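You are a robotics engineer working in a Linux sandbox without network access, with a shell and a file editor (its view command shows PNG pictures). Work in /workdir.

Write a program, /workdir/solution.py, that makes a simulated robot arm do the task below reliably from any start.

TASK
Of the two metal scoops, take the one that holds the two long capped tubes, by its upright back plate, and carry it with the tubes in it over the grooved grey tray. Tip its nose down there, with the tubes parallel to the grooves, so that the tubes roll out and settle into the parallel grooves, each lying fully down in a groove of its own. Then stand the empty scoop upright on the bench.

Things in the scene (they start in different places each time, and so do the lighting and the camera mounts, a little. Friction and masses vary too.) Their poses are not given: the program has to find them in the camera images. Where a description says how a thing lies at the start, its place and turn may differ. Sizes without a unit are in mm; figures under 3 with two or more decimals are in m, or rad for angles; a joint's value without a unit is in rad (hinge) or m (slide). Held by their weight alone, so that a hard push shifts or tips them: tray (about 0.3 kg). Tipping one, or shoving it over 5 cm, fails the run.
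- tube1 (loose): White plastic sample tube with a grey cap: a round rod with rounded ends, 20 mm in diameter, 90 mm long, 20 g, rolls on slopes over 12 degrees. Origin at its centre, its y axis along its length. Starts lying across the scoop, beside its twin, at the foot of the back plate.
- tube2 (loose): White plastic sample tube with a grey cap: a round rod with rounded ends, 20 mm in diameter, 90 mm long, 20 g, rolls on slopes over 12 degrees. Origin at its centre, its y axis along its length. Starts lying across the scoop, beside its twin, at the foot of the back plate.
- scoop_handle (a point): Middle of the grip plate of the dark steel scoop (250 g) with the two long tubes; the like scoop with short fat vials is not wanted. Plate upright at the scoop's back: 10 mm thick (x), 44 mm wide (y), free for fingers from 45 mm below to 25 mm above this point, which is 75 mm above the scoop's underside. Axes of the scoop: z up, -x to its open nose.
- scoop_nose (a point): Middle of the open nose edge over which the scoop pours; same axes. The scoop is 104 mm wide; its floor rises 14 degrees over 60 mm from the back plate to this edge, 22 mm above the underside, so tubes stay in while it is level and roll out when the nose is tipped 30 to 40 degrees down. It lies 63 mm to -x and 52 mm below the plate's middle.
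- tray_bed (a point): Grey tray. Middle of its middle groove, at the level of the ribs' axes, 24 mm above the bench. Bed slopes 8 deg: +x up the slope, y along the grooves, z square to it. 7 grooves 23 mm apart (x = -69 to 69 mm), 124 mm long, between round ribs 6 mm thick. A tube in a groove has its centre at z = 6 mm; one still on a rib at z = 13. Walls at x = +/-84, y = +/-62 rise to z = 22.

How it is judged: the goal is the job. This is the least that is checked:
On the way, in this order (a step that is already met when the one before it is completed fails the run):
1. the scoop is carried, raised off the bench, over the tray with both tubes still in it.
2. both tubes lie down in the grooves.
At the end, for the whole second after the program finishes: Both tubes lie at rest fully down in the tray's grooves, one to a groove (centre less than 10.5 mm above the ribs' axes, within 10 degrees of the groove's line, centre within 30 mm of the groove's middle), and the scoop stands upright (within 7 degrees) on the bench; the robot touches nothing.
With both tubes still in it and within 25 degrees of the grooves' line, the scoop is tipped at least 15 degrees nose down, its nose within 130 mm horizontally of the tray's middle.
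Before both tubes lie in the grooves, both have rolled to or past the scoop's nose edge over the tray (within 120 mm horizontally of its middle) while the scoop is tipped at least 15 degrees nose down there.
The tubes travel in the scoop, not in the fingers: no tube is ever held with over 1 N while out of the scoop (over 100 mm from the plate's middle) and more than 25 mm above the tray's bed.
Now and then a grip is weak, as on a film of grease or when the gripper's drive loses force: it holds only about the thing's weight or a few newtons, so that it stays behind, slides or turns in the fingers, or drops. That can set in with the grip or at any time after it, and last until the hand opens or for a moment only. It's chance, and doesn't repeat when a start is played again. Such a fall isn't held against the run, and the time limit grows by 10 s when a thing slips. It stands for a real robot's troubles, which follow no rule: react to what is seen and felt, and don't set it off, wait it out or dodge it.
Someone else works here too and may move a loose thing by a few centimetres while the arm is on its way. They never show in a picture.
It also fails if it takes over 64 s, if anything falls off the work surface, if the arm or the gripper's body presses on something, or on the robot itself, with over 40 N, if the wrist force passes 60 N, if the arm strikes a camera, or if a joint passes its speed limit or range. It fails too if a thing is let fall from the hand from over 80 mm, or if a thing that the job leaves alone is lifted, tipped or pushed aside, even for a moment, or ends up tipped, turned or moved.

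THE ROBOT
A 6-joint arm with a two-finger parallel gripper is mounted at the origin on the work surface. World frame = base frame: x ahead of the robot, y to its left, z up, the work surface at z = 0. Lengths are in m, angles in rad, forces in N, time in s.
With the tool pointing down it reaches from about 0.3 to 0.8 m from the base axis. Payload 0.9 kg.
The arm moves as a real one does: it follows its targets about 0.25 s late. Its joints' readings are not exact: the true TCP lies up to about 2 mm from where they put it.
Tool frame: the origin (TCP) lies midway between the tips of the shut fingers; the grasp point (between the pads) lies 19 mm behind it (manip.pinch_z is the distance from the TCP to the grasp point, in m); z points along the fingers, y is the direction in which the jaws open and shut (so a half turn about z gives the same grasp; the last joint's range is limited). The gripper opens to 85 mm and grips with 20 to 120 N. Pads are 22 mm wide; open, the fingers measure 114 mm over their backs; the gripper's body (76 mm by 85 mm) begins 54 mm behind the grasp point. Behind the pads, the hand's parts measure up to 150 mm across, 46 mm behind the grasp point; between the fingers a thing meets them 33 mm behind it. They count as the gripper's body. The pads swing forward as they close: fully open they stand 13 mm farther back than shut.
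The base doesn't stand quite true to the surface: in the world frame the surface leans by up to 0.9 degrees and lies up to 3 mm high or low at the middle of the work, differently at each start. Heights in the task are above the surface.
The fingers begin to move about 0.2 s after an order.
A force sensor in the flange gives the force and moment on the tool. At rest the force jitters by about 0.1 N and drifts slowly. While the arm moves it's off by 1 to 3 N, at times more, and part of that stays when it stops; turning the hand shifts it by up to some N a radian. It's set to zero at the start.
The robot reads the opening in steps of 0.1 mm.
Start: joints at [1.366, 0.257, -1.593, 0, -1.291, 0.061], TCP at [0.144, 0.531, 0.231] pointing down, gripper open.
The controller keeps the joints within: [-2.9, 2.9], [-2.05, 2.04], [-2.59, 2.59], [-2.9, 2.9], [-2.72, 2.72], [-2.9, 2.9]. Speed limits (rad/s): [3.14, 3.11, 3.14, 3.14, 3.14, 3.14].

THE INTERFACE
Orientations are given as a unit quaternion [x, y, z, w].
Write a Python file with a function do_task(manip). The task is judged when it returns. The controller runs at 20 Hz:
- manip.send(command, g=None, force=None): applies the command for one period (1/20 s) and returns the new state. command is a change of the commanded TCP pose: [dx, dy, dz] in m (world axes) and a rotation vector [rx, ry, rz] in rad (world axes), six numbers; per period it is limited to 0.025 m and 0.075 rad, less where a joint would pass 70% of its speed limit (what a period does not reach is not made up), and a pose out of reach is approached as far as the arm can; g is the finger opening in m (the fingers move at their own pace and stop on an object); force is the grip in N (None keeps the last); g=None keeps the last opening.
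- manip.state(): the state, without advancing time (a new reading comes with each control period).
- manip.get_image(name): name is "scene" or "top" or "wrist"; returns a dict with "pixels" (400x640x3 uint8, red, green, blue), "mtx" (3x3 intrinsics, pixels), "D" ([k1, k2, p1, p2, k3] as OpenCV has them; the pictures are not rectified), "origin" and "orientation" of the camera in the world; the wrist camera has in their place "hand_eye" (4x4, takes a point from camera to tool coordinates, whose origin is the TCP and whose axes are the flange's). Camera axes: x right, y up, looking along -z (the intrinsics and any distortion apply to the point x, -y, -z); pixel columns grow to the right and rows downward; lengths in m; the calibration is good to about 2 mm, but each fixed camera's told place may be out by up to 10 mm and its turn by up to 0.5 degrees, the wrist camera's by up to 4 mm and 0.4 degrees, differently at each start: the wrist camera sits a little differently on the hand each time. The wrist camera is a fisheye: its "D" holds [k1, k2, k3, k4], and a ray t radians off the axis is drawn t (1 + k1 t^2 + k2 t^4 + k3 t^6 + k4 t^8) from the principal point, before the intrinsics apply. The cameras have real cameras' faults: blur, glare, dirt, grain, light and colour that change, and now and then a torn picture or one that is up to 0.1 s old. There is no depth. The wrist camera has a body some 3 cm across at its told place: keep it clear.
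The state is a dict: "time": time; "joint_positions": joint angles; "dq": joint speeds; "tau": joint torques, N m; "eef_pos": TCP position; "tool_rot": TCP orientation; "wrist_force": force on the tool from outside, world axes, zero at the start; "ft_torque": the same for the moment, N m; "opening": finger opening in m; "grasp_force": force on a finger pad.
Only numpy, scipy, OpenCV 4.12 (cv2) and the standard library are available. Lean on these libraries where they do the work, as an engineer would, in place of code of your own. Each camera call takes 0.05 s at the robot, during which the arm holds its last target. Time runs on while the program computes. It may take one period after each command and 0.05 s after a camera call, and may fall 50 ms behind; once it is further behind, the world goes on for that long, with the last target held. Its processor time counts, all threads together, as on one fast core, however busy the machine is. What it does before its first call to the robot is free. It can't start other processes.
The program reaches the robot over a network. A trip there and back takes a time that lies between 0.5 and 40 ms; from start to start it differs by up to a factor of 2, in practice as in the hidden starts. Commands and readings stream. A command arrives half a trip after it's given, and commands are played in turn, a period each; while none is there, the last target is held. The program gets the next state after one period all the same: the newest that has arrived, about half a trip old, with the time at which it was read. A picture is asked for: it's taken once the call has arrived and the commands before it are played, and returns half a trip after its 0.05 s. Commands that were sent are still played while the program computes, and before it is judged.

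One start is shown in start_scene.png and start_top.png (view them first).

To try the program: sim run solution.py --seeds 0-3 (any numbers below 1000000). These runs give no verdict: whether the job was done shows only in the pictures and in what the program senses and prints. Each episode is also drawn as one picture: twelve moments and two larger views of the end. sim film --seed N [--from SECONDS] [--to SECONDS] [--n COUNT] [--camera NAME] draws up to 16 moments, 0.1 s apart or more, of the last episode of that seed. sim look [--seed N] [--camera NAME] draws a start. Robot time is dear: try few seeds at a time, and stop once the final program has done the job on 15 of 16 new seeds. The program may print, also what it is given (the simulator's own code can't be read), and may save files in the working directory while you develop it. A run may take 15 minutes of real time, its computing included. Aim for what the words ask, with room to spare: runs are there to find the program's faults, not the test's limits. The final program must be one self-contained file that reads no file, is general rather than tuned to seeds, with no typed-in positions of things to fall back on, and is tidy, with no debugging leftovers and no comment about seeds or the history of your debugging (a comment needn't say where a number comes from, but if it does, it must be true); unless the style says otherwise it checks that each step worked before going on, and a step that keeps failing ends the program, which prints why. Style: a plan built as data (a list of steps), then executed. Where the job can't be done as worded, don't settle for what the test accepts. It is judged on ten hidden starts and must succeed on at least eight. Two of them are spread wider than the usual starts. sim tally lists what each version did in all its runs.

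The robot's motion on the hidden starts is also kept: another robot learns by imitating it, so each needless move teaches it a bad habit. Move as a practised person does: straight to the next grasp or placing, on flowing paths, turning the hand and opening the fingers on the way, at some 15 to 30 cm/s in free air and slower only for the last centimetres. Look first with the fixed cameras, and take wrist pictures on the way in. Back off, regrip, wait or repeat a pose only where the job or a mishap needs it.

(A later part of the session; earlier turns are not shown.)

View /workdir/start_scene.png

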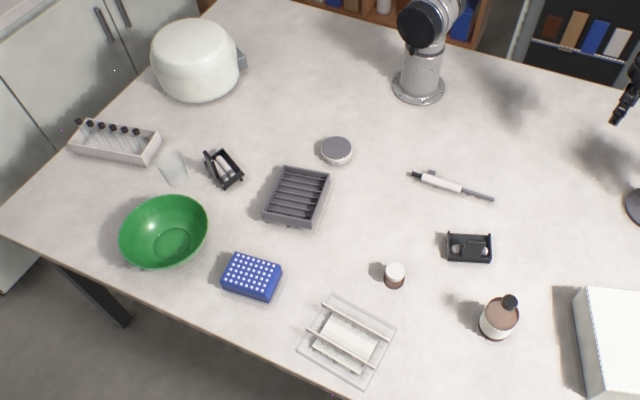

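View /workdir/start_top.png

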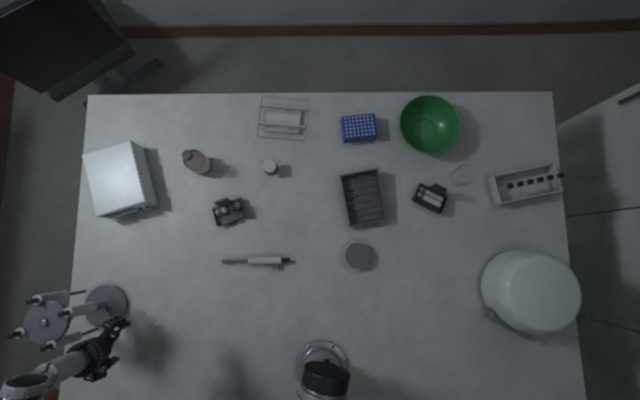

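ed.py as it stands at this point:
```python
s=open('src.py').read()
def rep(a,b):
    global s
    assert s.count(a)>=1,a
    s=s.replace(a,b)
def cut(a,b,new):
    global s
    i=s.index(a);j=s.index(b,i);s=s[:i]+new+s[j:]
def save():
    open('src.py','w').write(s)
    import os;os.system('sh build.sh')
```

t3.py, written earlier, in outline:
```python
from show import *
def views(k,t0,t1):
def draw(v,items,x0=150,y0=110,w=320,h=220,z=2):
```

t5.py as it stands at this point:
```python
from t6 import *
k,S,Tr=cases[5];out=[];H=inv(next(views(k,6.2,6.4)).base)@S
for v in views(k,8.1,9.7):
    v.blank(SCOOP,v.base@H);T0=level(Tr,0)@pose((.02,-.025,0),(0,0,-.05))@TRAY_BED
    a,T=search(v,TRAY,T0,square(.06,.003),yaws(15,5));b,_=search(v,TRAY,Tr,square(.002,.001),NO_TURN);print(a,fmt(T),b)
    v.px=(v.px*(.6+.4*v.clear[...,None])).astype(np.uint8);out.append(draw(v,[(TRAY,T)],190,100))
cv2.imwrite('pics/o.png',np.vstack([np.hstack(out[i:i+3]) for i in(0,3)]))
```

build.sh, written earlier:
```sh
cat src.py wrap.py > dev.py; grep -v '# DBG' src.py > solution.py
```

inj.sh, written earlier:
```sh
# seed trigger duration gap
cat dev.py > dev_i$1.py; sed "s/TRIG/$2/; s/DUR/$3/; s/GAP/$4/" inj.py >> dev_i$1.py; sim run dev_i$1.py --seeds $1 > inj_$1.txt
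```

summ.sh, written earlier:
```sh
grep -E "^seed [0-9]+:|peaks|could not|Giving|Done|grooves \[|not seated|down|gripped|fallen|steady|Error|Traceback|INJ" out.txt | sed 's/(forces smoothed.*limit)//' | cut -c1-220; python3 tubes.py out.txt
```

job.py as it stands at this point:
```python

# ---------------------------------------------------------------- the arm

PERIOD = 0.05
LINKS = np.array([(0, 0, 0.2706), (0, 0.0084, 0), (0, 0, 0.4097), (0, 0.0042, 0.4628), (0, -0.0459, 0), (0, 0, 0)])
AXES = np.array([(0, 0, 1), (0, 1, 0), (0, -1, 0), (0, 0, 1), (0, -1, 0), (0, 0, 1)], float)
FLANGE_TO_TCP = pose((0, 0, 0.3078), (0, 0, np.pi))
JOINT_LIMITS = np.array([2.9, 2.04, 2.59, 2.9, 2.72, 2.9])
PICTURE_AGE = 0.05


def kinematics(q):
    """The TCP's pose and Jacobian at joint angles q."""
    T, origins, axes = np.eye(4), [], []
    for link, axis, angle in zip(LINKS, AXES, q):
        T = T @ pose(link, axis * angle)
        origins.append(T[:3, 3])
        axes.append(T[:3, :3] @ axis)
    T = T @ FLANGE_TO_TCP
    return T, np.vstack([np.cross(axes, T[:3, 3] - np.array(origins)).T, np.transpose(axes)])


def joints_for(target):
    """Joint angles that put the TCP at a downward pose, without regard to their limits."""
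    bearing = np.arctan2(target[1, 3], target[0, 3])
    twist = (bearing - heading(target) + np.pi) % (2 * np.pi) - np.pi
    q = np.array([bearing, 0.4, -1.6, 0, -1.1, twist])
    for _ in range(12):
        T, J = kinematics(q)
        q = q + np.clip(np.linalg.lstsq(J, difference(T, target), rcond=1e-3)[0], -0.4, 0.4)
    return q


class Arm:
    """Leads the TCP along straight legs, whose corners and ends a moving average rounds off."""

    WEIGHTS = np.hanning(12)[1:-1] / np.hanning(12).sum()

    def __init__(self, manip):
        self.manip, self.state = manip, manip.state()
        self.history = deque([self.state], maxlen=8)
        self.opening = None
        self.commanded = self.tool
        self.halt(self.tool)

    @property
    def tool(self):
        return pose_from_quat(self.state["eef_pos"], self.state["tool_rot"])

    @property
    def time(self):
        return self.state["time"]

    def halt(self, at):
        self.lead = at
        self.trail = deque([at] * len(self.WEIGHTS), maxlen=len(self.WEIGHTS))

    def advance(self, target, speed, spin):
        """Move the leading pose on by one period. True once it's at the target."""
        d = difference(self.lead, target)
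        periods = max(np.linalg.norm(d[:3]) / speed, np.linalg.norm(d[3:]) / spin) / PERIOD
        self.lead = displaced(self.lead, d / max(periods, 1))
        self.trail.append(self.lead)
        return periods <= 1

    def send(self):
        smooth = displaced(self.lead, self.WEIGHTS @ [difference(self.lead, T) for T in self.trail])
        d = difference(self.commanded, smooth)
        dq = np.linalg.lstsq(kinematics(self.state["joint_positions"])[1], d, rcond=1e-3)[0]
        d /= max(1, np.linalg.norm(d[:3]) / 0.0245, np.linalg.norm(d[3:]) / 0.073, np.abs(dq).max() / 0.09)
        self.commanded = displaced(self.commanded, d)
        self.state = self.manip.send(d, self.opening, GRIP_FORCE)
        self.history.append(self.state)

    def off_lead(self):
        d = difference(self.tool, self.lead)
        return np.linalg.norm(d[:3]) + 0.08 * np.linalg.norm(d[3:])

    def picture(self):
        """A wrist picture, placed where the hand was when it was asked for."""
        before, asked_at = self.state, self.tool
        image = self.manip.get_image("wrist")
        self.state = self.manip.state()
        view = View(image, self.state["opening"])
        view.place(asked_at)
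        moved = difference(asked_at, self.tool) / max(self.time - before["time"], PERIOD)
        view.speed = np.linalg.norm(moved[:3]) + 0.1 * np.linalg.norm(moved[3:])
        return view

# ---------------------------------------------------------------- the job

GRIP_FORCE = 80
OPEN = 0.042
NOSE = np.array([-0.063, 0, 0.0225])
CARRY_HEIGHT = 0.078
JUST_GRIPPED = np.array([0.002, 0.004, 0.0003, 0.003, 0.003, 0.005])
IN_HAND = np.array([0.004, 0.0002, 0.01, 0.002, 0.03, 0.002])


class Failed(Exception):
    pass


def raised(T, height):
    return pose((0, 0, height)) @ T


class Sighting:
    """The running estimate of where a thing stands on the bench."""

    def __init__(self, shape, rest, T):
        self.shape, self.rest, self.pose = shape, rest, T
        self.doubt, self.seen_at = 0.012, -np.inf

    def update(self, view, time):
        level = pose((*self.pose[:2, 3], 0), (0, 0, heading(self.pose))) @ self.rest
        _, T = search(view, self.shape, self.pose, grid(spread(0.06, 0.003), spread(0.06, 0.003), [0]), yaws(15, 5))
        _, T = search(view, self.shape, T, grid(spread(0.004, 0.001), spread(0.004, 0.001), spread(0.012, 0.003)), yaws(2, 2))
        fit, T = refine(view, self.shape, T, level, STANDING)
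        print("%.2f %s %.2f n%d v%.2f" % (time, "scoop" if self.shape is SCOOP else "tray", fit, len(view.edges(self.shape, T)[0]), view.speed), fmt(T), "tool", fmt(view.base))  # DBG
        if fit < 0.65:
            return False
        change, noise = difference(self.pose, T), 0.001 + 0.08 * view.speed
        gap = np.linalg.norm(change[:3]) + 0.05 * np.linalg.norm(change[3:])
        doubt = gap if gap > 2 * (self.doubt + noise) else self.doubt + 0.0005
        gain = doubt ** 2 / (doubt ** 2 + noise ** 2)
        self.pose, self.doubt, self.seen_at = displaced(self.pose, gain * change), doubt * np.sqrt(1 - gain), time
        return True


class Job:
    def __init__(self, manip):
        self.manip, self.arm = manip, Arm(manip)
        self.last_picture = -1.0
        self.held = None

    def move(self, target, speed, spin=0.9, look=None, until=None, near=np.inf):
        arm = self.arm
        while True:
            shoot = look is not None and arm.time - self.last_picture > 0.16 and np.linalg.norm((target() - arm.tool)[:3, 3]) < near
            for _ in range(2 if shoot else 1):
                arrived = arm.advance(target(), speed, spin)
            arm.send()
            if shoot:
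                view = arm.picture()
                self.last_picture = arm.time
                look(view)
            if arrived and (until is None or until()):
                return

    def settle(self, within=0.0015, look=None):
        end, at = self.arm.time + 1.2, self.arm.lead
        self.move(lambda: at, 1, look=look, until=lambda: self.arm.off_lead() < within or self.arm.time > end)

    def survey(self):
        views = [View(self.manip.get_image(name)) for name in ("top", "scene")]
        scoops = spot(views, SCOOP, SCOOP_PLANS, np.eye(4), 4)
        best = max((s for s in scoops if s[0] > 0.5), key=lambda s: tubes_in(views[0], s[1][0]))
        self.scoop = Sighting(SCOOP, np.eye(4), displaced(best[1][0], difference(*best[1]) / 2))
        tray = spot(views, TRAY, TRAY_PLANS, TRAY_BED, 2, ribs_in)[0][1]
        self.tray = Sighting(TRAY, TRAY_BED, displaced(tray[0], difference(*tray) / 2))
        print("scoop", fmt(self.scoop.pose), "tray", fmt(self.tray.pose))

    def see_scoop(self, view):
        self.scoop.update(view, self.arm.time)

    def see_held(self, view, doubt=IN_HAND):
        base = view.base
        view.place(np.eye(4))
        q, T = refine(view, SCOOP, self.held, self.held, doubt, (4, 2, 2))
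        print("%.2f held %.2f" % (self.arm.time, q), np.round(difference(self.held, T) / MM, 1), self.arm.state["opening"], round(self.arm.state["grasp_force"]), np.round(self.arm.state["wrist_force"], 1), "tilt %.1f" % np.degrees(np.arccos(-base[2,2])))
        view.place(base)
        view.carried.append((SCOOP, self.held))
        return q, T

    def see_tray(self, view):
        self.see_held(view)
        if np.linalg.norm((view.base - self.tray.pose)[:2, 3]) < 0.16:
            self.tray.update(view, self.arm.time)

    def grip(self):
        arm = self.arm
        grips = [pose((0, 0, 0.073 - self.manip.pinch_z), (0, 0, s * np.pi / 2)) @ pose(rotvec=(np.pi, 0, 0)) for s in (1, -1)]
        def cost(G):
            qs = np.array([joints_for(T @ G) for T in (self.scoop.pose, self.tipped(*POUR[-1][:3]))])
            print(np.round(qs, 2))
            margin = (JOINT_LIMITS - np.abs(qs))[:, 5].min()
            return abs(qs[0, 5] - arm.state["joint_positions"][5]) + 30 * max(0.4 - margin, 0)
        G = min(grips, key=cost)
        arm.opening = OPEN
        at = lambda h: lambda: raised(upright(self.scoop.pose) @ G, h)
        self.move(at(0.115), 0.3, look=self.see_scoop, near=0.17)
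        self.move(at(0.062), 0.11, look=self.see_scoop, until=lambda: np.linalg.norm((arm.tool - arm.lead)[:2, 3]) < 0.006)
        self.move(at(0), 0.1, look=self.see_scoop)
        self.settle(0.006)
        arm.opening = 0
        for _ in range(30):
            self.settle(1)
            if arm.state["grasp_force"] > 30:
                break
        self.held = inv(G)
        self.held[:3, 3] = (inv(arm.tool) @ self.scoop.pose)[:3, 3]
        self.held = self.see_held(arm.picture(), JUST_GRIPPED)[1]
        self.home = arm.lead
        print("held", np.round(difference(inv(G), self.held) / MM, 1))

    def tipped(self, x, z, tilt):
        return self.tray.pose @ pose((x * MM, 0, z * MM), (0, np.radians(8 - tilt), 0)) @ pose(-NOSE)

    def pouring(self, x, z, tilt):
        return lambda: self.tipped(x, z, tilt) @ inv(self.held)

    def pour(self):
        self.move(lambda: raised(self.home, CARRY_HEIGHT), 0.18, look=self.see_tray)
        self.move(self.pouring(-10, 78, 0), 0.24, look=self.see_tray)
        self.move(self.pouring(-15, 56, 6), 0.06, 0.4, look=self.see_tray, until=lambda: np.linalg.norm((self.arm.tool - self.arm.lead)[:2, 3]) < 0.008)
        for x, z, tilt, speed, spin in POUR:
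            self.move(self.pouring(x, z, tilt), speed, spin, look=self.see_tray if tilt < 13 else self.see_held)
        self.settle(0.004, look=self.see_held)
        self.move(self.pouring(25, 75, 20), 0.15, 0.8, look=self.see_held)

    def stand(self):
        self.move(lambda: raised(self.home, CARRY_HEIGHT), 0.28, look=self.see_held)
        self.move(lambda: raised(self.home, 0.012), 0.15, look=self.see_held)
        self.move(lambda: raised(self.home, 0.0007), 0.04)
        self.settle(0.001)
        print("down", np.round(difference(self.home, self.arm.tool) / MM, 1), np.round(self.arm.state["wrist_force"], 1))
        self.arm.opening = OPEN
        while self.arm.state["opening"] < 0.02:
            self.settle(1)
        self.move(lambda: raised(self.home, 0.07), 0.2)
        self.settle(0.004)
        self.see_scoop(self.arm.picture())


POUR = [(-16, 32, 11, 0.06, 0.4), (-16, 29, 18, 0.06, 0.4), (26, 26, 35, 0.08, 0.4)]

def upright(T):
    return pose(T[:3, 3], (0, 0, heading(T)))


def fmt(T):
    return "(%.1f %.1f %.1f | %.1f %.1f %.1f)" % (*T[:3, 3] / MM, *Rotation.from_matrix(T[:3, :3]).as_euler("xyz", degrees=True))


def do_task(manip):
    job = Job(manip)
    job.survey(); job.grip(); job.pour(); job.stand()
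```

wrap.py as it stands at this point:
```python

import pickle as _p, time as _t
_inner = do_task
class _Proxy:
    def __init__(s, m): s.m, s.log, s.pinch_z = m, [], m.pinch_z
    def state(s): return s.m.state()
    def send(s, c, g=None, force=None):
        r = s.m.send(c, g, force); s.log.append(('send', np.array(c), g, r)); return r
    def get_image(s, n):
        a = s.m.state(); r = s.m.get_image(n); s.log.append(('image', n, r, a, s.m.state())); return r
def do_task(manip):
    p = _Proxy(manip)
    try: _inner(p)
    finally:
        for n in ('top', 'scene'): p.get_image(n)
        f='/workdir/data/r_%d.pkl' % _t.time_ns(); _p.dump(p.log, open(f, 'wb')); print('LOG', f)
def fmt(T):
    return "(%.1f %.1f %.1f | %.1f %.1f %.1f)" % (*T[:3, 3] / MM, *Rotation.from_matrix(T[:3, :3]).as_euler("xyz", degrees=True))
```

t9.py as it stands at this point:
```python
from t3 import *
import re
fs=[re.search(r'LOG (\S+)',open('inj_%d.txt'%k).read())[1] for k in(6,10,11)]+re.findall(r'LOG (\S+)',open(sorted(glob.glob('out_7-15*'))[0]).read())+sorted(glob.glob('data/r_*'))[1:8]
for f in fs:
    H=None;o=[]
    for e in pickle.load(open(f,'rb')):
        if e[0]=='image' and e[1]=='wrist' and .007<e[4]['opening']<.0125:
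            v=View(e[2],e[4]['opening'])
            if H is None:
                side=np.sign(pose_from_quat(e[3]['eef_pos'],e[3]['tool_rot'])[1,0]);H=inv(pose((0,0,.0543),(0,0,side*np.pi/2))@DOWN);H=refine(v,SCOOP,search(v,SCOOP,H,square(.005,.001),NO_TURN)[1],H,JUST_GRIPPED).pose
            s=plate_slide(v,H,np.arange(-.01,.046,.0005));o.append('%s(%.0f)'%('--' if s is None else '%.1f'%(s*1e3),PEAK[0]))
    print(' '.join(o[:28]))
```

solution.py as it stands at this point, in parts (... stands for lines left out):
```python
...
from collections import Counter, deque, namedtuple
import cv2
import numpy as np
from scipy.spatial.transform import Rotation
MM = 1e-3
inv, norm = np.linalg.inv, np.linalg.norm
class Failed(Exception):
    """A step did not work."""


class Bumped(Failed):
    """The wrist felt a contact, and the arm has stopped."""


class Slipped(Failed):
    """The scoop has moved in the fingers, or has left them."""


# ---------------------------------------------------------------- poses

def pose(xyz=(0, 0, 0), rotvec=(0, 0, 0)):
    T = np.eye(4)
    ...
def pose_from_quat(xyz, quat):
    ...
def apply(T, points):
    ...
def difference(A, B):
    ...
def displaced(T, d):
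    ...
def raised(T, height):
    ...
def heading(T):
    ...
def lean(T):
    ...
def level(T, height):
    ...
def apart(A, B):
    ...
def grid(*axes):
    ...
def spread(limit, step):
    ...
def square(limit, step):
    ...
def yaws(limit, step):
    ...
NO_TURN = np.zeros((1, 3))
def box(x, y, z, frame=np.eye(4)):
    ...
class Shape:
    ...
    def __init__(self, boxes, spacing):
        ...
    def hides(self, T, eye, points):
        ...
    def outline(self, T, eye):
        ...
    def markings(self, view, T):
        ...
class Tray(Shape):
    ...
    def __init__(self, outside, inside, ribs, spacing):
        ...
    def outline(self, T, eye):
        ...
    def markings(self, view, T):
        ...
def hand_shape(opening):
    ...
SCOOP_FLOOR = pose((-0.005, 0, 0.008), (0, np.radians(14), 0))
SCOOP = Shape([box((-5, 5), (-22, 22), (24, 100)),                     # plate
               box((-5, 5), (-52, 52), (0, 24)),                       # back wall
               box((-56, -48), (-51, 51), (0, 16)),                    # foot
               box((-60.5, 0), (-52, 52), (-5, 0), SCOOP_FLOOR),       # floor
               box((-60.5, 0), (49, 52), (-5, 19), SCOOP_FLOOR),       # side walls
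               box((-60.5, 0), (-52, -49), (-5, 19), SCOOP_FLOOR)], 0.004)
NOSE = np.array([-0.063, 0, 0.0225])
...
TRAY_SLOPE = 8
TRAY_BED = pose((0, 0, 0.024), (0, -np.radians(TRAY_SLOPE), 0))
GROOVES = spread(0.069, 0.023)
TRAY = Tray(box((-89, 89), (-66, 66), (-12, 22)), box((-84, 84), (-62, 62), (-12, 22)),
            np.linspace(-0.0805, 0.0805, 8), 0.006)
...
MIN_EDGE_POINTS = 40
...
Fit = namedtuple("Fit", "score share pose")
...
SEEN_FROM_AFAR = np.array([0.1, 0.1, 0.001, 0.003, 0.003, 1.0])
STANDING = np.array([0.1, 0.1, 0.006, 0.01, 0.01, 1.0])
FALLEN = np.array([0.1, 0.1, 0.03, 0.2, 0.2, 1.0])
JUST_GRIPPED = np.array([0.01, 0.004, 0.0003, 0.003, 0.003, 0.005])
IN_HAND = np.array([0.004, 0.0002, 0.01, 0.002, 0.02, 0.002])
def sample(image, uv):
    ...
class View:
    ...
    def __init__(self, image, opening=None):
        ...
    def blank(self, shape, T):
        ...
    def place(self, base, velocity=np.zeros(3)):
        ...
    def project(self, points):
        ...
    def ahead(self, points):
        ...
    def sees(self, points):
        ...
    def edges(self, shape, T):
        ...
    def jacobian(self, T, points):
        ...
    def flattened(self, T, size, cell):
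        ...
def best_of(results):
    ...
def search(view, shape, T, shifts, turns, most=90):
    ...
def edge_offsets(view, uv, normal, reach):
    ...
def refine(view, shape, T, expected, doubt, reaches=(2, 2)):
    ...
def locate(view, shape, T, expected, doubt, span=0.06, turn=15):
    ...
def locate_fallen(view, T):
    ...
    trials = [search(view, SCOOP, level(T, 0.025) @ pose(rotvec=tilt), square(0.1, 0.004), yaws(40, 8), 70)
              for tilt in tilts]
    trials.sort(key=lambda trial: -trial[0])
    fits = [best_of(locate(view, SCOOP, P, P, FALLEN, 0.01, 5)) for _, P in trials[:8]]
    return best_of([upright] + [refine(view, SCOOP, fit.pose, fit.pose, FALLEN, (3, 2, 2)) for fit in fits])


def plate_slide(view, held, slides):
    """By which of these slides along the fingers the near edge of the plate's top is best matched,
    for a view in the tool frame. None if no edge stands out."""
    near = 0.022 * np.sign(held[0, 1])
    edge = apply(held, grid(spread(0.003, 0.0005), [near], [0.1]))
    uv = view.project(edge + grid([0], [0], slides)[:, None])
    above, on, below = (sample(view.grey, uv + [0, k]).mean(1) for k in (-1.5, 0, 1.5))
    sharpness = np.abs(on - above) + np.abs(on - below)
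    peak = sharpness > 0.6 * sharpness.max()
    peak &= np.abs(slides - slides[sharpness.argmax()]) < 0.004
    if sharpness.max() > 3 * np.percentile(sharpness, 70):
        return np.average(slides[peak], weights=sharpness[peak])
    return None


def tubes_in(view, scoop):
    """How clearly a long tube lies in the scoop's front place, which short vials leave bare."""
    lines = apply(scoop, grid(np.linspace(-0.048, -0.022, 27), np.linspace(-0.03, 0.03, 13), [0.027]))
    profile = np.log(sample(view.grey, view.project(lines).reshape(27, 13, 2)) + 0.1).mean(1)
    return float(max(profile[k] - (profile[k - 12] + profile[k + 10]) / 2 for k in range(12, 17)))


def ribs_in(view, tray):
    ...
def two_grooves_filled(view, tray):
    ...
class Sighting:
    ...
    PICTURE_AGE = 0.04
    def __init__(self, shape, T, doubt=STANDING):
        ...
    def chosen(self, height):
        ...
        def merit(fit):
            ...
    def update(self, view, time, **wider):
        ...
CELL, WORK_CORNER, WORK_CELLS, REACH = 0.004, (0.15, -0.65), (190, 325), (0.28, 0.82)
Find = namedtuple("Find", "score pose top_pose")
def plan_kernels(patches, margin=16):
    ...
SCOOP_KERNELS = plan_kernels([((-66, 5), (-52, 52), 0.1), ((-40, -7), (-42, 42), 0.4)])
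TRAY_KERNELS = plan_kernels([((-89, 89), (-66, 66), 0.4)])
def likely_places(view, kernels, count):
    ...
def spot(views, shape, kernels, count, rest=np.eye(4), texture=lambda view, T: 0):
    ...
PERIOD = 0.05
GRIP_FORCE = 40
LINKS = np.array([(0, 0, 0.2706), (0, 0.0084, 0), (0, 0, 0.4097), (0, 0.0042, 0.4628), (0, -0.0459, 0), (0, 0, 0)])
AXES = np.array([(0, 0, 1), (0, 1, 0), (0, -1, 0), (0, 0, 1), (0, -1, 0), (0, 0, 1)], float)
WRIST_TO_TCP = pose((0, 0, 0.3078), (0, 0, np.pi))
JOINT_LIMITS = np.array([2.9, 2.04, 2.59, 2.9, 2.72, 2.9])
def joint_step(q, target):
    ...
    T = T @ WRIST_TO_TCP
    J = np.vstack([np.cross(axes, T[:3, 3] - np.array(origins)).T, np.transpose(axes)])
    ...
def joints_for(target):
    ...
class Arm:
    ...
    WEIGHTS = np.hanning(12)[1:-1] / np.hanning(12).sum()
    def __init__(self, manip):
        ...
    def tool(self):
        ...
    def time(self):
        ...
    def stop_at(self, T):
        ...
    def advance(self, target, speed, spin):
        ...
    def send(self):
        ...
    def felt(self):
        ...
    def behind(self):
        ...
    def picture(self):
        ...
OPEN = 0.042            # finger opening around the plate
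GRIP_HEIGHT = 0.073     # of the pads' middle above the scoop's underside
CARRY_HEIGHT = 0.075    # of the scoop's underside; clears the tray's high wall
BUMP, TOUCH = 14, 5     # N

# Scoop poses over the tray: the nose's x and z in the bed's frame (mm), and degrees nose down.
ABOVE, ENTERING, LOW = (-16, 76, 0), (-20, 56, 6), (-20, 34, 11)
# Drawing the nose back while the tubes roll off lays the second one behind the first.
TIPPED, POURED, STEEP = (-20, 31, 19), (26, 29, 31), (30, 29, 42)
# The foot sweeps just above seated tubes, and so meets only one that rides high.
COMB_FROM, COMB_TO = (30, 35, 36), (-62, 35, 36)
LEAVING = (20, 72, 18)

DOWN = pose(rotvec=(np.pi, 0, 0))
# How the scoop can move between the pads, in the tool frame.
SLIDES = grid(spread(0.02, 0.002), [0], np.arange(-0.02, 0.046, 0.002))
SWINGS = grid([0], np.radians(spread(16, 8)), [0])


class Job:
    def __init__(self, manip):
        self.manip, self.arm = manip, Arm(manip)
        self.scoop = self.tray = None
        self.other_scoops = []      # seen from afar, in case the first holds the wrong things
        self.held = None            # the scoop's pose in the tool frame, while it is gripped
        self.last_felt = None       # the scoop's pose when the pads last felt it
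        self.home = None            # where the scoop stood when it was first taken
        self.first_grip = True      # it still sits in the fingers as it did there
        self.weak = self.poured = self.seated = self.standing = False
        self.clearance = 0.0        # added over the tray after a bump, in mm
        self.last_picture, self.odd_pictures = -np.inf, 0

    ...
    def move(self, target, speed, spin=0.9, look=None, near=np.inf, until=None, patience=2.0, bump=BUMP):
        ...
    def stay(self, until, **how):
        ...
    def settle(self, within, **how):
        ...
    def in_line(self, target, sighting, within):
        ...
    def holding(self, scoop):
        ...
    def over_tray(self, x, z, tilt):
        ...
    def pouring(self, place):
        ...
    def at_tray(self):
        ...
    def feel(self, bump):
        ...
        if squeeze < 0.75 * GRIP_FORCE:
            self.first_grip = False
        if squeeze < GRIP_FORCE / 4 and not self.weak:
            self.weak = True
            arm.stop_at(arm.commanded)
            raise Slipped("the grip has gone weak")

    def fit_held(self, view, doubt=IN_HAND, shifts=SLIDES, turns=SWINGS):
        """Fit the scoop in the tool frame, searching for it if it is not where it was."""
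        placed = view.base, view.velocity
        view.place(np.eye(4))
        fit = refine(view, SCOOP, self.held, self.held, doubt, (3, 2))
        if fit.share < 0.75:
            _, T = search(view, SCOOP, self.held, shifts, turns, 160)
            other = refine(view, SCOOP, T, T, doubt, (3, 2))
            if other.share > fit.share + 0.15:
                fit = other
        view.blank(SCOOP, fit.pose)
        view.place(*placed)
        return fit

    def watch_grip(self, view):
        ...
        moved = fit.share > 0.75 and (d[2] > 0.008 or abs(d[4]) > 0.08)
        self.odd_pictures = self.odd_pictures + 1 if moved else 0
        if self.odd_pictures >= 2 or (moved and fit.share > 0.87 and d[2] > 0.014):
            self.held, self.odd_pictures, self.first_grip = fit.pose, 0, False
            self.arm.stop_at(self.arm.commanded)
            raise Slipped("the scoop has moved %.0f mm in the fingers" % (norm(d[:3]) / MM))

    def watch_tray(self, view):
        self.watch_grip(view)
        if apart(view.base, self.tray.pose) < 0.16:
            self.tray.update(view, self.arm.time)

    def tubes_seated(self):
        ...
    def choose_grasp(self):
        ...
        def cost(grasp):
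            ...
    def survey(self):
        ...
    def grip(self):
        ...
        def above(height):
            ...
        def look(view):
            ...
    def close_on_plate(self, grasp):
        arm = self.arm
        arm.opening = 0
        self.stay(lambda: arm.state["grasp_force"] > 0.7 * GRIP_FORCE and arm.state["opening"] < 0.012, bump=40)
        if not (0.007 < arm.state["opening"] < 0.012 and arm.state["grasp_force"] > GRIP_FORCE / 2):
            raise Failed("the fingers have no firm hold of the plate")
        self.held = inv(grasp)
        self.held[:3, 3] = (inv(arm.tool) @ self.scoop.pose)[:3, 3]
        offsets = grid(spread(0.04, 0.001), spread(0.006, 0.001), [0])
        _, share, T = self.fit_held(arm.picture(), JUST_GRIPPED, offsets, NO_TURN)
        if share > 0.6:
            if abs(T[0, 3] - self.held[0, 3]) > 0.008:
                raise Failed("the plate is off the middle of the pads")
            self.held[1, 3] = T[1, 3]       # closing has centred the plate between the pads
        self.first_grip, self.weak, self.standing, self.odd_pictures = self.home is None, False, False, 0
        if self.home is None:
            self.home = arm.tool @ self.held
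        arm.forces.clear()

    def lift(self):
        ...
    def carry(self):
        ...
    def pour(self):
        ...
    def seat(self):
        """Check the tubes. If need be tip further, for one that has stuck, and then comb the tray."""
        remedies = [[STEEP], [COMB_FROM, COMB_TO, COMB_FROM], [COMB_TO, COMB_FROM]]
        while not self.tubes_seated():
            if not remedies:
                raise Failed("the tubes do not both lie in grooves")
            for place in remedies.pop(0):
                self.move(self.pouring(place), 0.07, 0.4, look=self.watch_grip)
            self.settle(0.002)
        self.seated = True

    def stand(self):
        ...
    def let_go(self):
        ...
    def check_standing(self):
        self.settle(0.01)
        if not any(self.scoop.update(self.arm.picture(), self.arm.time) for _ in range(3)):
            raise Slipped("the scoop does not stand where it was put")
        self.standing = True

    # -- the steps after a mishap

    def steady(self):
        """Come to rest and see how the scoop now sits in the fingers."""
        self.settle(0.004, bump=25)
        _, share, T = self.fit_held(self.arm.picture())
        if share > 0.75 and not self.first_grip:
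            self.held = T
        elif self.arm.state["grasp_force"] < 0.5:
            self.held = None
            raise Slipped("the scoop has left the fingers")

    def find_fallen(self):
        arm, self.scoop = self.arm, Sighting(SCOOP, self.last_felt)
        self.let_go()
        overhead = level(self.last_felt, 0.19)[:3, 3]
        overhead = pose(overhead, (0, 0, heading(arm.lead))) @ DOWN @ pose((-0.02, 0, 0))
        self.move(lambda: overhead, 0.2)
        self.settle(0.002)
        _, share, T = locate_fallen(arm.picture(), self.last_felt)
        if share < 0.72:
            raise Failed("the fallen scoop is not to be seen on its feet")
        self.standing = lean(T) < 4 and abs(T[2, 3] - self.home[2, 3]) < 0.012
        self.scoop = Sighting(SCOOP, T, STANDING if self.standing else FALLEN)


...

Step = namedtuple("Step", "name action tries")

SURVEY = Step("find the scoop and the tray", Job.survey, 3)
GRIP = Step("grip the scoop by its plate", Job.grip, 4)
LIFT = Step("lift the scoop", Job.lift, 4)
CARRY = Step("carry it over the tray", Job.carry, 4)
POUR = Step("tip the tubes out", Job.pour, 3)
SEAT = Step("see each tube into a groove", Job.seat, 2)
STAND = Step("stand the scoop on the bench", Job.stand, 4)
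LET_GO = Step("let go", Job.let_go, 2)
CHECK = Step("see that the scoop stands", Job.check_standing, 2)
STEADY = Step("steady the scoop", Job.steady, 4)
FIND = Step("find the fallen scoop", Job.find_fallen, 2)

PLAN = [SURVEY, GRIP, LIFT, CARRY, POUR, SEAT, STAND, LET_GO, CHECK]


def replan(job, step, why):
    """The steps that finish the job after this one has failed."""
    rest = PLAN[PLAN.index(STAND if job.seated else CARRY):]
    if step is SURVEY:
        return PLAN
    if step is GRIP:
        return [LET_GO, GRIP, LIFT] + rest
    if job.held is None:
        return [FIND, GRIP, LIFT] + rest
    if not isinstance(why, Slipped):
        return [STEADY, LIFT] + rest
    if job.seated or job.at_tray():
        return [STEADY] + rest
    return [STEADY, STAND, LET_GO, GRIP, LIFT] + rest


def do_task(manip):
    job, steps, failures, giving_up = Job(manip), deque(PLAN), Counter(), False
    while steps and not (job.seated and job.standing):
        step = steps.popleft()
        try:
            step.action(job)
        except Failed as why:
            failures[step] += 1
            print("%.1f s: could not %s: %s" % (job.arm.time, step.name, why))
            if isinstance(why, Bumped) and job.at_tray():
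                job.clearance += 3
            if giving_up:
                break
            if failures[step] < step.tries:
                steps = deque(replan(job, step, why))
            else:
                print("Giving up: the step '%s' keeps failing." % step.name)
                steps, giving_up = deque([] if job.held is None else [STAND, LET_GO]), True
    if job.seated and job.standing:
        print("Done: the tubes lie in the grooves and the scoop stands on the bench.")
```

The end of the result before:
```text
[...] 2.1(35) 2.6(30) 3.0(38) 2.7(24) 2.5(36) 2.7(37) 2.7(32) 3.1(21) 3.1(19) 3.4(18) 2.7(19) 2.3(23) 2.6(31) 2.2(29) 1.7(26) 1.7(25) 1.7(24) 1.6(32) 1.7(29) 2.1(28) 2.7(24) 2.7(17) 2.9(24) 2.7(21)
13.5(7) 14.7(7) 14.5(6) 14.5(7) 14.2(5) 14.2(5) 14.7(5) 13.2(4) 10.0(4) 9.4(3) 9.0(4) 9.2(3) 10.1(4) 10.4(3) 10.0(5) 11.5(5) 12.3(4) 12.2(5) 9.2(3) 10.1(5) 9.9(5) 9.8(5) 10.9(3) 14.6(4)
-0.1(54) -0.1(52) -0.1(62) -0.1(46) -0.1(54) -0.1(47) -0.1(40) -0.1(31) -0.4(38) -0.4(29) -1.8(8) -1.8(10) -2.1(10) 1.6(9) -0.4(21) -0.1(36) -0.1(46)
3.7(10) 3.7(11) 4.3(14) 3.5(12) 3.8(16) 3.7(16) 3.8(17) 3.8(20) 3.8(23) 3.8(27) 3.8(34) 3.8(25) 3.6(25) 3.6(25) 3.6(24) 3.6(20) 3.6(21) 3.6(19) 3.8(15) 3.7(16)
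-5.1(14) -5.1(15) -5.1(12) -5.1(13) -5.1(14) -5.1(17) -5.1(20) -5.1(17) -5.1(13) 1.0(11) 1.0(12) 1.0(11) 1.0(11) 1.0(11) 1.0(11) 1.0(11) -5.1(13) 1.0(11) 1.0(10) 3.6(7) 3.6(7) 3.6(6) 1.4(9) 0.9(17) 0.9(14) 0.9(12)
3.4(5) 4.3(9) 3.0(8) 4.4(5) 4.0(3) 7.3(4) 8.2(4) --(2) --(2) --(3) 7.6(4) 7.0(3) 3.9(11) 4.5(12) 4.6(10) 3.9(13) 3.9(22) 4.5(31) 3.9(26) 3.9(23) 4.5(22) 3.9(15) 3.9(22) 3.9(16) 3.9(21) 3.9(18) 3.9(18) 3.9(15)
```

```bash
cd /workdir; python3 - <<'E'
from ed import *
cut("def plate_slide(","def tubes_in(",'''def plate_top_shift(view, held, shifts):
    """The shift of the held scoop, out of a row of them, that puts the near edge of the plate's top
    on its glint. The view is in the tool frame. None if no edge stands out."""
    edge = apply(held, grid(spread(0.003, 0.0005), [0.022 * np.sign(held[0, 1])], [0.1]))
    uv = view.project(edge + shifts[:, None])
    above, on, below = (sample(view.grey, uv + [0, k]).mean(1) for k in (-1.5, 0, 1.5))
    sharpness = np.abs(on - above) + np.abs(on - below)
    if sharpness.max() < 6 * np.percentile(sharpness, 65):
        return None
    peak = (sharpness > 0.6 * sharpness.max()) & (norm(shifts - shifts[sharpness.argmax()], axis=1) < 0.004)
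    return np.average(shifts[peak], axis=0, weights=sharpness[peak])


''')
rep("PEAK = [0]  # DBG\n","")
cut("# How the scoop can move between","class Job:",'''# How the scoop can move between the pads, in the tool frame.
SLIDES = grid([0], [0], np.arange(-0.005, 0.046, 0.0005))
SIDEWAYS = grid(spread(0.04, 0.001), spread(0.006, 0.001), [0])
SHIFTS = grid(spread(0.02, 0.002), [0], spread(0.04, 0.002))
SWINGS = grid([0], np.radians(spread(16, 8)), [0])


''')
cut("    def fit_held(","    def watch_tray",'''    def fit_held(self, view, T, doubt, shifts, turns):
        """Fit the scoop near T, in a view in the tool frame, and search for it if it is not there."""
        fit = refine(view, SCOOP, T, T, doubt, (3, 2))
        if fit.share < 0.75:
            _, T = search(view, SCOOP, T, shifts, turns, 160)
            other = refine(view, SCOOP, T, T, doubt, (3, 2))
            if other.share > fit.share + 0.15:
                return other
        return fit

    def held_now(self, view):
        """The scoop's pose in the tool frame as this picture has it, or None if it does not show."""
        placed = view.base, view.velocity
        view.place(np.eye(4))
        slide = None if self.gauge is None else plate_top_shift(view, self.gauge, SLIDES)
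        if slide is None:
            fit = self.fit_held(view, self.held, IN_HAND, SHIFTS, SWINGS)
            T = fit.pose if fit.share > 0.78 else None
        else:
            T = self.held.copy()
            T[2, 3] = self.gauge[2, 3] + slide[2]
            fit = self.fit_held(view, T, IN_HAND * [1, 1, 0.05, 1, 1, 1], SHIFTS[SHIFTS[:, 2] == 0], SWINGS)
            T = fit.pose if fit.share > 0.78 else T
        print("%.2f held %.2f" % (self.arm.time, fit.share), slide is not None, None if T is None else np.round(difference(self.held, T) / MM, 1), self.arm.state["opening"], round(self.arm.state["grasp_force"]), np.round(self.arm.state["wrist_force"], 1), "tilt %.1f" % lean(placed[0] @ self.held))  # DBG
        view.blank(SCOOP, self.held if T is None else T)
        view.place(*placed)
        return T

    def watch_grip(self, view):
        T = self.held_now(view)
        if T is None:
            return
        d = difference(self.held, T)
        self.odd_pictures = self.odd_pictures + 1 if abs(d[2]) > 0.008 or abs(d[4]) > 0.08 else 0
        if self.odd_pictures >= 2 or d[2] > 0.014:
            self.held, self.odd_pictures, self.first_grip = T, 0, False
            self.arm.stop_at(self.arm.commanded)
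            raise Slipped("the scoop has moved %.0f mm in the fingers" % (norm(d[:3]) / MM))

''')
cut("        offsets = grid(spread(0.04","        print(\"gripped",'''        view = arm.picture()
        view.place(np.eye(4))
        _, share, T = self.fit_held(view, self.held, JUST_GRIPPED, SIDEWAYS, NO_TURN)
''')
rep('''        self.first_grip, self.weak, self.standing''','''        offset = plate_top_shift(view, self.held, grid(spread(0.007, 0.0002), [0], [0]))
        self.gauge = None if offset is None else pose(offset) @ self.held
        print("gripped gauge", offset)  # DBG
        self.first_grip, self.weak, self.standing''')
rep('''        self.last_felt = None ''','''        self.gauge = None           # that pose as it was gripped, lined up with the plate's top edge
        self.last_felt = None ''')
cut("    def steady(self)","    def find_fallen",'''    def ease_off(self):
        up = raised(self.arm.lead, 0.01)
        self.move(lambda: up, 0.06, bump=40)
        self.steady()

    def steady(self):
        """Come to rest and see how the scoop now sits in the fingers."""
        self.settle(0.003, bump=40)
        self.arm.forces.clear()
        T = self.held_now(self.arm.picture())
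        print("steady", None if T is None else np.round(difference(self.held, T) / MM, 1))  # DBG
        if T is None and self.arm.state["grasp_force"] < 0.5:
            self.held = None
            raise Slipped("the scoop has left the fingers")
        if T is not None and norm(difference(self.held, T)[:3]) > 0.003:
            self.held, self.first_grip = T, False

''')
rep('''STEADY = Step(''','''EASE = Step("ease off", Job.ease_off, 3)
STEADY = Step(''')
rep('''        return [STEADY, LIFT] + rest''','''        return [EASE] + ([] if job.at_tray() else [LIFT]) + rest''')
rep("else [STAND, LET_GO]","else [EASE, STAND, LET_GO]")
rep("Job.pour, 3","Job.pour, 4");rep("Job.seat, 2","Job.seat, 3")
rep('''class Slipped(Failed):''','''class Hopeless(Failed):
    """Trying the step again would not help."""


class Slipped(Failed):''')
rep('raise Failed("the tubes do not both lie in grooves")','raise Hopeless("the tubes do not both lie in grooves, even after combing")')
rep("if failures[step] < step.tries:","if failures[step] < step.tries and not isinstance(why, Hopeless):")
rep("(30, 35, 36), (-62, 35, 36)","(30, 39, 25), (-60, 39, 25)")
save()
E
sed -i "s/_p.dump(p.log, open(f, 'wb'))/_p.dump([e for i, e in enumerate(p.log) if e[0] == 'send' or i < 380 or i > len(p.log) - 40], open(f, 'wb'))/" wrap.py; sh build.sh
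sh inj.sh 10 "tilt>5" 0.5 0.012; sh inj.sh 11 "tilt>18" 1.8 0.0115; sh inj.sh 4 "tilt>7" 3.5 0.0125;  sh inj.sh 5 "peak>28 and tilt<29" 2.0 0.0125
cat inj_10.txt inj_11.txt inj_4.txt inj_5.txt > out.txt; sh summ.sh
```

View /workdir/pics/o.png

```text
seed 10: ran (19.05 s, 0.77 s of it while the program computed)
  peaks : {'wrist_N': 11.19, 'joint_speed': 0.44}
    gripped 0.93 [-0.6 -2.   0.  -0.2 -0.2 -0.7] [ 0.3 -0.5  1.3  0.   0.   0. ]
    gripped gauge [0.00111537 0.         0.        ]
    INJ at 8.525
    8.8 s: could not tip the tubes out: the grip has gone weak
    steady [ 0.   0.  33.6  0.   0.   0. ]
    grooves [-0.93 -0.02  0.1  -0.65 -2.3  -2.3  -2.3 ]
    down [ 0.1  0.4 -7.2  1.   0.4  0. ] [ 0.3 -1.3 -2.7]
    Done: the tubes lie in the grooves and the scoop stands on the bench.
seed 11: ran (23.79 s, 0.92 s of it while the program computed)
  peaks : {'wrist_N': 20.45, 'joint_speed': 0.26}
    gripped 0.95 [-0.6  1.3 -0.   0.3  0.1 -0.4] [-0.6 -0.   1.1  0.   0.   0. ]
    gripped gauge [0.00047367 0.         0.        ]
    INJ at 9.1833
    9.4 s: could not tip the tubes out: the grip has gone weak
    steady [ 0.  0. 16.  0.  0.  0.]
    11.3 s: could not tip the tubes out: the scoop has moved 15 mm in the fingers
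    steady [0.  0.  3.7 0.  0.  0. ]
    grooves [-0.75 -0.72  0.02  0.04 -2.3  -2.3  -2.3 ]
    14.2 s: could not stand the scoop on the bench: the scoop has moved 28 mm in the fingers
    steady [0. 0. 0. 0. 0. 0.]
    15.1 s: could not stand the scoop on the bench: the scoop has moved 27 mm in the fingers
    steady [0. 0. 1. 0. 0. 0.]
    down [ 2.1  1.2  5.8  3.1 -4.6 -0.1] [-0.1 -1.4 18.2]
    Done: the tubes lie in the grooves and the scoop stands on the bench.
seed 4: ran (23.78 s, 1.57 s of it while the program computed)
  peaks : {'wrist_N': 14.35, 'joint_speed': 0.32}
    gripped 0.95 [-0.9 -0.1  0.  -0.3  0.2  0.9] [-0.7 -0.4  1.2  0.   0.   0. ]
    gripped gauge None
    INJ at 9.75
    10.0 s: could not tip the tubes out: the grip has gone weak
    steady [ 10.4  -0.  -18.1  -0.  -22.5  -0.1]
    11.0 s: could not carry it over the tray: the scoop has moved 25 mm in the fingers
    steady [ 1.   0.1 -7.8  0.2  0.2  1.1]
    12.9 s: could not tip the tubes out: the wrist felt 15 N
    steady None
    grooves [-1.21 -0.91 -0.93 -0.75 -2.3  -2.3  -2.3 ]
    grooves [-1.18 -0.05  0.05 -0.59 -0.66 -2.3  -2.3 ]
    17.5 s: could not stand the scoop on the bench: the scoop has moved 22 mm in the fingers
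    steady [-0.   0.2 -0.2  0.9 -8.7 -1.4]
    down [ 0.3  0.3  0.9  0.9 -0.7 -0. ] [-0.2  1.5  3.5]
    Done: the tubes lie in the grooves and the scoop stands on the bench.
seed 5: ran (18.74 s, 3.19 s of it while the program computed)
  peaks : {'wrist_N': 50.16, 'joint_speed': 0.35}
    gripped 0.93 [-0.5  0.8 -0.1  1.4 -0.1 -0.4] [-0.8  0.1  0.1  0.   0.   0. ]
    gripped gauge [-0.00028752  0.          0.        ]
    INJ at 8.25
    grooves [-1.64 -1.25 -0.67 -1.86 -2.3  -2.3  -2.3 ]
    grooves [-1.2   0.05  0.04 -1.74 -2.3  -2.3  -2.3 ]
    8.5 s: could not stand the scoop on the bench: the grip has gone weak
    steady None
    9.0 s: could not stand the scoop on the bench: the scoop has moved 16 mm in the fingers
    steady None
    9.5 s: could not steady the scoop: the scoop has left the fingers
    fallen 0.86 (575.4 88.9 32.3 | 3.5 11.4 -6.9) felt (672.9 61.1 67.4 | 0.0 -30.6 -7.6)
    15.6 s: could not grip the scoop by its plate: the wrist felt 16 N
    16.0 s: could not grip the scoop by its plate: the wrist felt 20 N
    17.0 s: could not grip the scoop by its plate: the wrist felt 31 N
    17.3 s: could not grip the scoop by its plate: the wrist felt 19 N
    Giving up: the step 'grip the scoop by its plate' keeps failing.
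```

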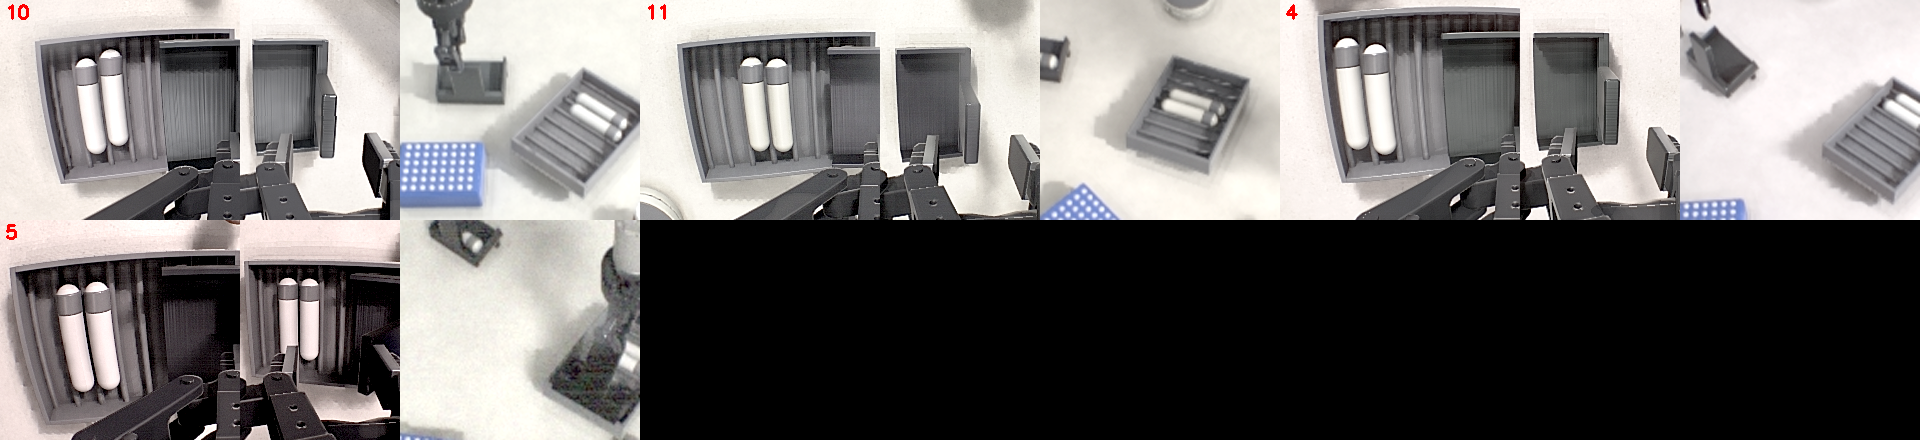

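```bash
cd /workdir; grep -E "held|steady" inj_10.txt | cut -c1-110 | tail -22; grep -E "held|steady" inj_11.txt | cut -c1-110 | tail -28; cat > t5.py <<'E'
from t3 import *
import re
def W(k):
    for e in pickle.load(open(re.search(r'LOG (\S+)',open('inj_%d.txt'%k).read())[1],'rb')):
        if e[0]=='image' and e[1]=='wrist':
            v=View(e[2],e[4]['opening']);v.place(pose_from_quat(e[3]['eef_pos'],e[3]['tool_rot']));v.px=e[2]['pixels'];v.t=e[4]['time'];v.g=e[4]['opening'];yield v
if __name__=='__main__':
  out=[]
  v=next(v for v in W(4) if v.g<.012);out.append(draw(v,[],290,190,107,74,6)[:440,:639])
  v=next(v for v in W(10) if v.t>12.5);out.append(draw(v,[],290,180,107,74,6)[:440,:639])
  v=next(v for v in W(5) if v.t>10);print(v.t);out.append(draw(v,[],170,100)[:440,:639])
  cv2.imwrite('pics/o.png',np.hstack(out))
E
python3 t5.py
```

View /workdir/pics/o.png

```text
    6.35 held 0.92 True [-0.7 -0.   0.1 -0.1 -2.9 -0.3] 0.009504 42 [ 0.5 -0.5  4.7] tilt 0.1
    6.66 held 0.93 True [-0.8  0.   0.4 -0.1 -4.  -0.1] 0.009504 41 [ 0.4 -2.4 -5.7] tilt 0.2
    6.97 held 0.92 True [-0.7  0.1  0.6 -0.1 -2.7 -0.1] 0.009504 41 [ 0.6 -2.1 -4. ] tilt 0.3
    7.28 held 0.92 True [-0.8  0.1  0.6 -0.2 -3.8 -0.1] 0.009504 40 [-0.6 -4.6 -3.4] tilt 0.0
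    7.58 held 0.90 True [-1.   0.1  0.8 -0.3 -2.9  0.3] 0.009504 41 [-1.   0.3 -3.8] tilt 0.1
    7.90 held 0.88 True [-0.3  0.1  0.9 -0.2  7.4 -0.1] 0.009504 40 [-1.9 -0.4 -5.6] tilt 0.5
    8.21 held 0.84 True [ 0.1  0.1  0.7 -0.4 12.2 -0.1] 0.009504 41 [-1.3 -0.1 -3.5] tilt 2.2
    8.53 held 0.84 True [ 0.1  0.   0.8 -0.4 14.3 -0.2] 0.009504 41 [-0.4 -0.9 -3.5] tilt 5.3
    9.43 held 0.63 True [ 0.   0.  33.6  0.   0.   0. ] 0.009216 43 [-0.3 -0.8  9.6] tilt 12.9
    steady [ 0.   0.  33.6  0.   0.   0. ]
    9.54 held 0.68 True [0.  0.  0.1 0.  0.  0. ] 0.009216 43 [-0.4 -0.6  9.7] tilt 13.0
    9.86 held 0.67 True [0. 0. 0. 0. 0. 0.] 0.009216 41 [ 1.5 -0.2 -2.3] tilt 13.0
    10.17 held 0.56 True [ 0.   0.  -1.5  0.   0.   0. ] 0.009216 41 [-0.7 -0.8 -3.7] tilt 11.1
    10.45 held 0.56 True [ 0.   0.  -1.5  0.   0.   0. ] 0.009216 41 [ 0.3 -1.2 -5.5] tilt 9.4
    10.76 held 0.58 True [ 0.   0.  -1.5  0.   0.   0. ] 0.009216 41 [-0.4 -0.7 -2.3] tilt 7.2
    11.07 held 0.58 True [ 0.   0.  -1.5  0.   0.   0. ] 0.009216 41 [-0.5 -0.2 -4.5] tilt 8.2
    12.22 held 0.54 True [ 0.   0.  -1.3  0.   0.   0. ] 0.009216 42 [ 0.9 -1.9 -3.7] tilt 29.8
    12.33 held 0.56 True [ 0.   0.  -1.3  0.   0.   0. ] 0.009216 42 [ 0.5 -1.3 -4.4] tilt 30.4
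    12.65 held 0.55 True [ 0.   0.  -1.3  0.   0.   0. ] 0.009216 42 [ 1.   0.  -4.9] tilt 30.0
    12.96 held 0.57 True [ 0.   0.  -1.2  0.   0.   0. ] 0.009216 42 [ 1.4  0.2 -1.8] tilt 23.0
    13.28 held 0.49 True [ 0.   0.  -1.3  0.   0.   0. ] 0.009216 42 [ 0.1 -0.9 -3.6] tilt 14.7
    13.58 held 0.45 True [ 0.   0.  -0.9  0.   0.   0. ] 0.009216 42 [ 0.8 -3.  -2.7] tilt 7.3
    10.32 held 0.61 True [0.  0.  2.2 0.  0.  0. ] 0.01152 0 [-1.6  0.4 -1.4] tilt 28.9
    10.63 held 0.59 True [0.  0.  6.6 0.  0.  0. ] 0.01152 0 [-1.7  0.2 -0.4] tilt 25.2
    10.95 held 0.54 True [ 0.   0.  13.2  0.   0.   0. ] 0.01152 0 [-0.1 -0.8 -0.2] tilt 18.7
    11.26 held 0.45 True [ 0.   0.  15.1  0.   0.   0. ] 0.008784 39 [ 1.6 -1.6 -1.2] tilt 11.9
    11.72 held 0.55 True [0.  0.  3.7 0.  0.  0. ] 0.008784 38 [ 1.  -0.4 -0.1] tilt 7.0
    steady [0.  0.  3.7 0.  0.  0. ]
    11.82 held 0.56 True [ 0.  0. -0.  0.  0.  0.] 0.008784 38 [ 1.1 -0.2 -0. ] tilt 6.7
    12.13 held 0.51 True [ 0.  0. -0.  0.  0.  0.] 0.008784 38 [1.8 0.2 0.7] tilt 6.5
    12.44 held 0.60 True [ 0.   0.  -0.5  0.   0.   0. ] 0.008784 38 [-0.2  0.5 -1.9] tilt 6.1
    12.75 held 0.61 True [ 0.   0.  -0.5  0.   0.   0. ] 0.008784 37 [-0.1 -0.1 -2.2] tilt 6.4
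    13.06 held 0.58 True [ 0.   0.  -0.5  0.   0.   0. ] 0.008784 37 [-1.6  0.9 -1.8] tilt 10.6
    14.07 held 0.38 True [  0.   0. -28.   0.   0.   0.] 0.008784 37 [-2.5  0.1 -1. ] tilt 30.0
    14.18 held 0.41 True [  0.   0. -28.   0.   0.   0.] 0.008784 37 [-1.8  0.1 -1.4] tilt 30.5
    14.29 held 0.41 True [0. 0. 0. 0. 0. 0.] 0.008784 37 [-2.2  0.8 -1.2] tilt 30.8
    steady [0. 0. 0. 0. 0. 0.]
    14.51 held 0.41 True [0. 0. 0. 0. 0. 0.] 0.008784 37 [-1.6 -0.4 -1.5] tilt 30.8
    14.82 held 0.41 True [0. 0. 0. 0. 0. 0.] 0.008784 37 [-2.6  1.3 -2.5] tilt 28.4
    15.13 held 0.41 True [ 0.   0.  26.5  0.   0.   0. ] 0.008784 38 [-2.1 -2.5 -0.2] tilt 20.2
    15.64 held 0.37 True [0. 0. 1. 0. 0. 0.] 0.008784 38 [ 0.4 -0.8 -1.1] tilt 15.2
    steady [0. 0. 1. 0. 0. 0.]
    15.76 held 0.52 True [0.  0.  0.7 0.  0.  0. ] 0.008784 38 [-0.7 -1.8 -1.1] tilt 15.0
    16.07 held 0.43 True [0.  0.  0.9 0.  0.  0. ] 0.008784 38 [-0.7  1.3 -2. ] tilt 14.9
    16.38 held 0.42 True [0.  0.  0.3 0.  0.  0. ] 0.008784 38 [-0.1  0.5 -2.4] tilt 16.1
    16.69 held 0.40 True [0.  0.  0.6 0.  0.  0. ] 0.008784 38 [-2.2 -2.4 -0.5] tilt 17.3
    17.00 held 0.49 True [0.  0.  0.2 0.  0.  0. ] 0.008784 38 [-0.8 -0.8 -2. ] tilt 15.1
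    17.31 held 0.34 True [0.  0.  0.5 0.  0.  0. ] 0.008784 38 [-1.8 -0.2 -1.2] tilt 11.7
    17.62 held 0.37 True [0.  0.  0.5 0.  0.  0. ] 0.008784 38 [ 0.2 -0.8 -0.9] tilt 8.2
    17.93 held 0.36 True [ 0.   0.  -3.2  0.   0.   0. ] 0.008784 38 [-2.3 -0.5  0.7] tilt 4.6
11.675
```

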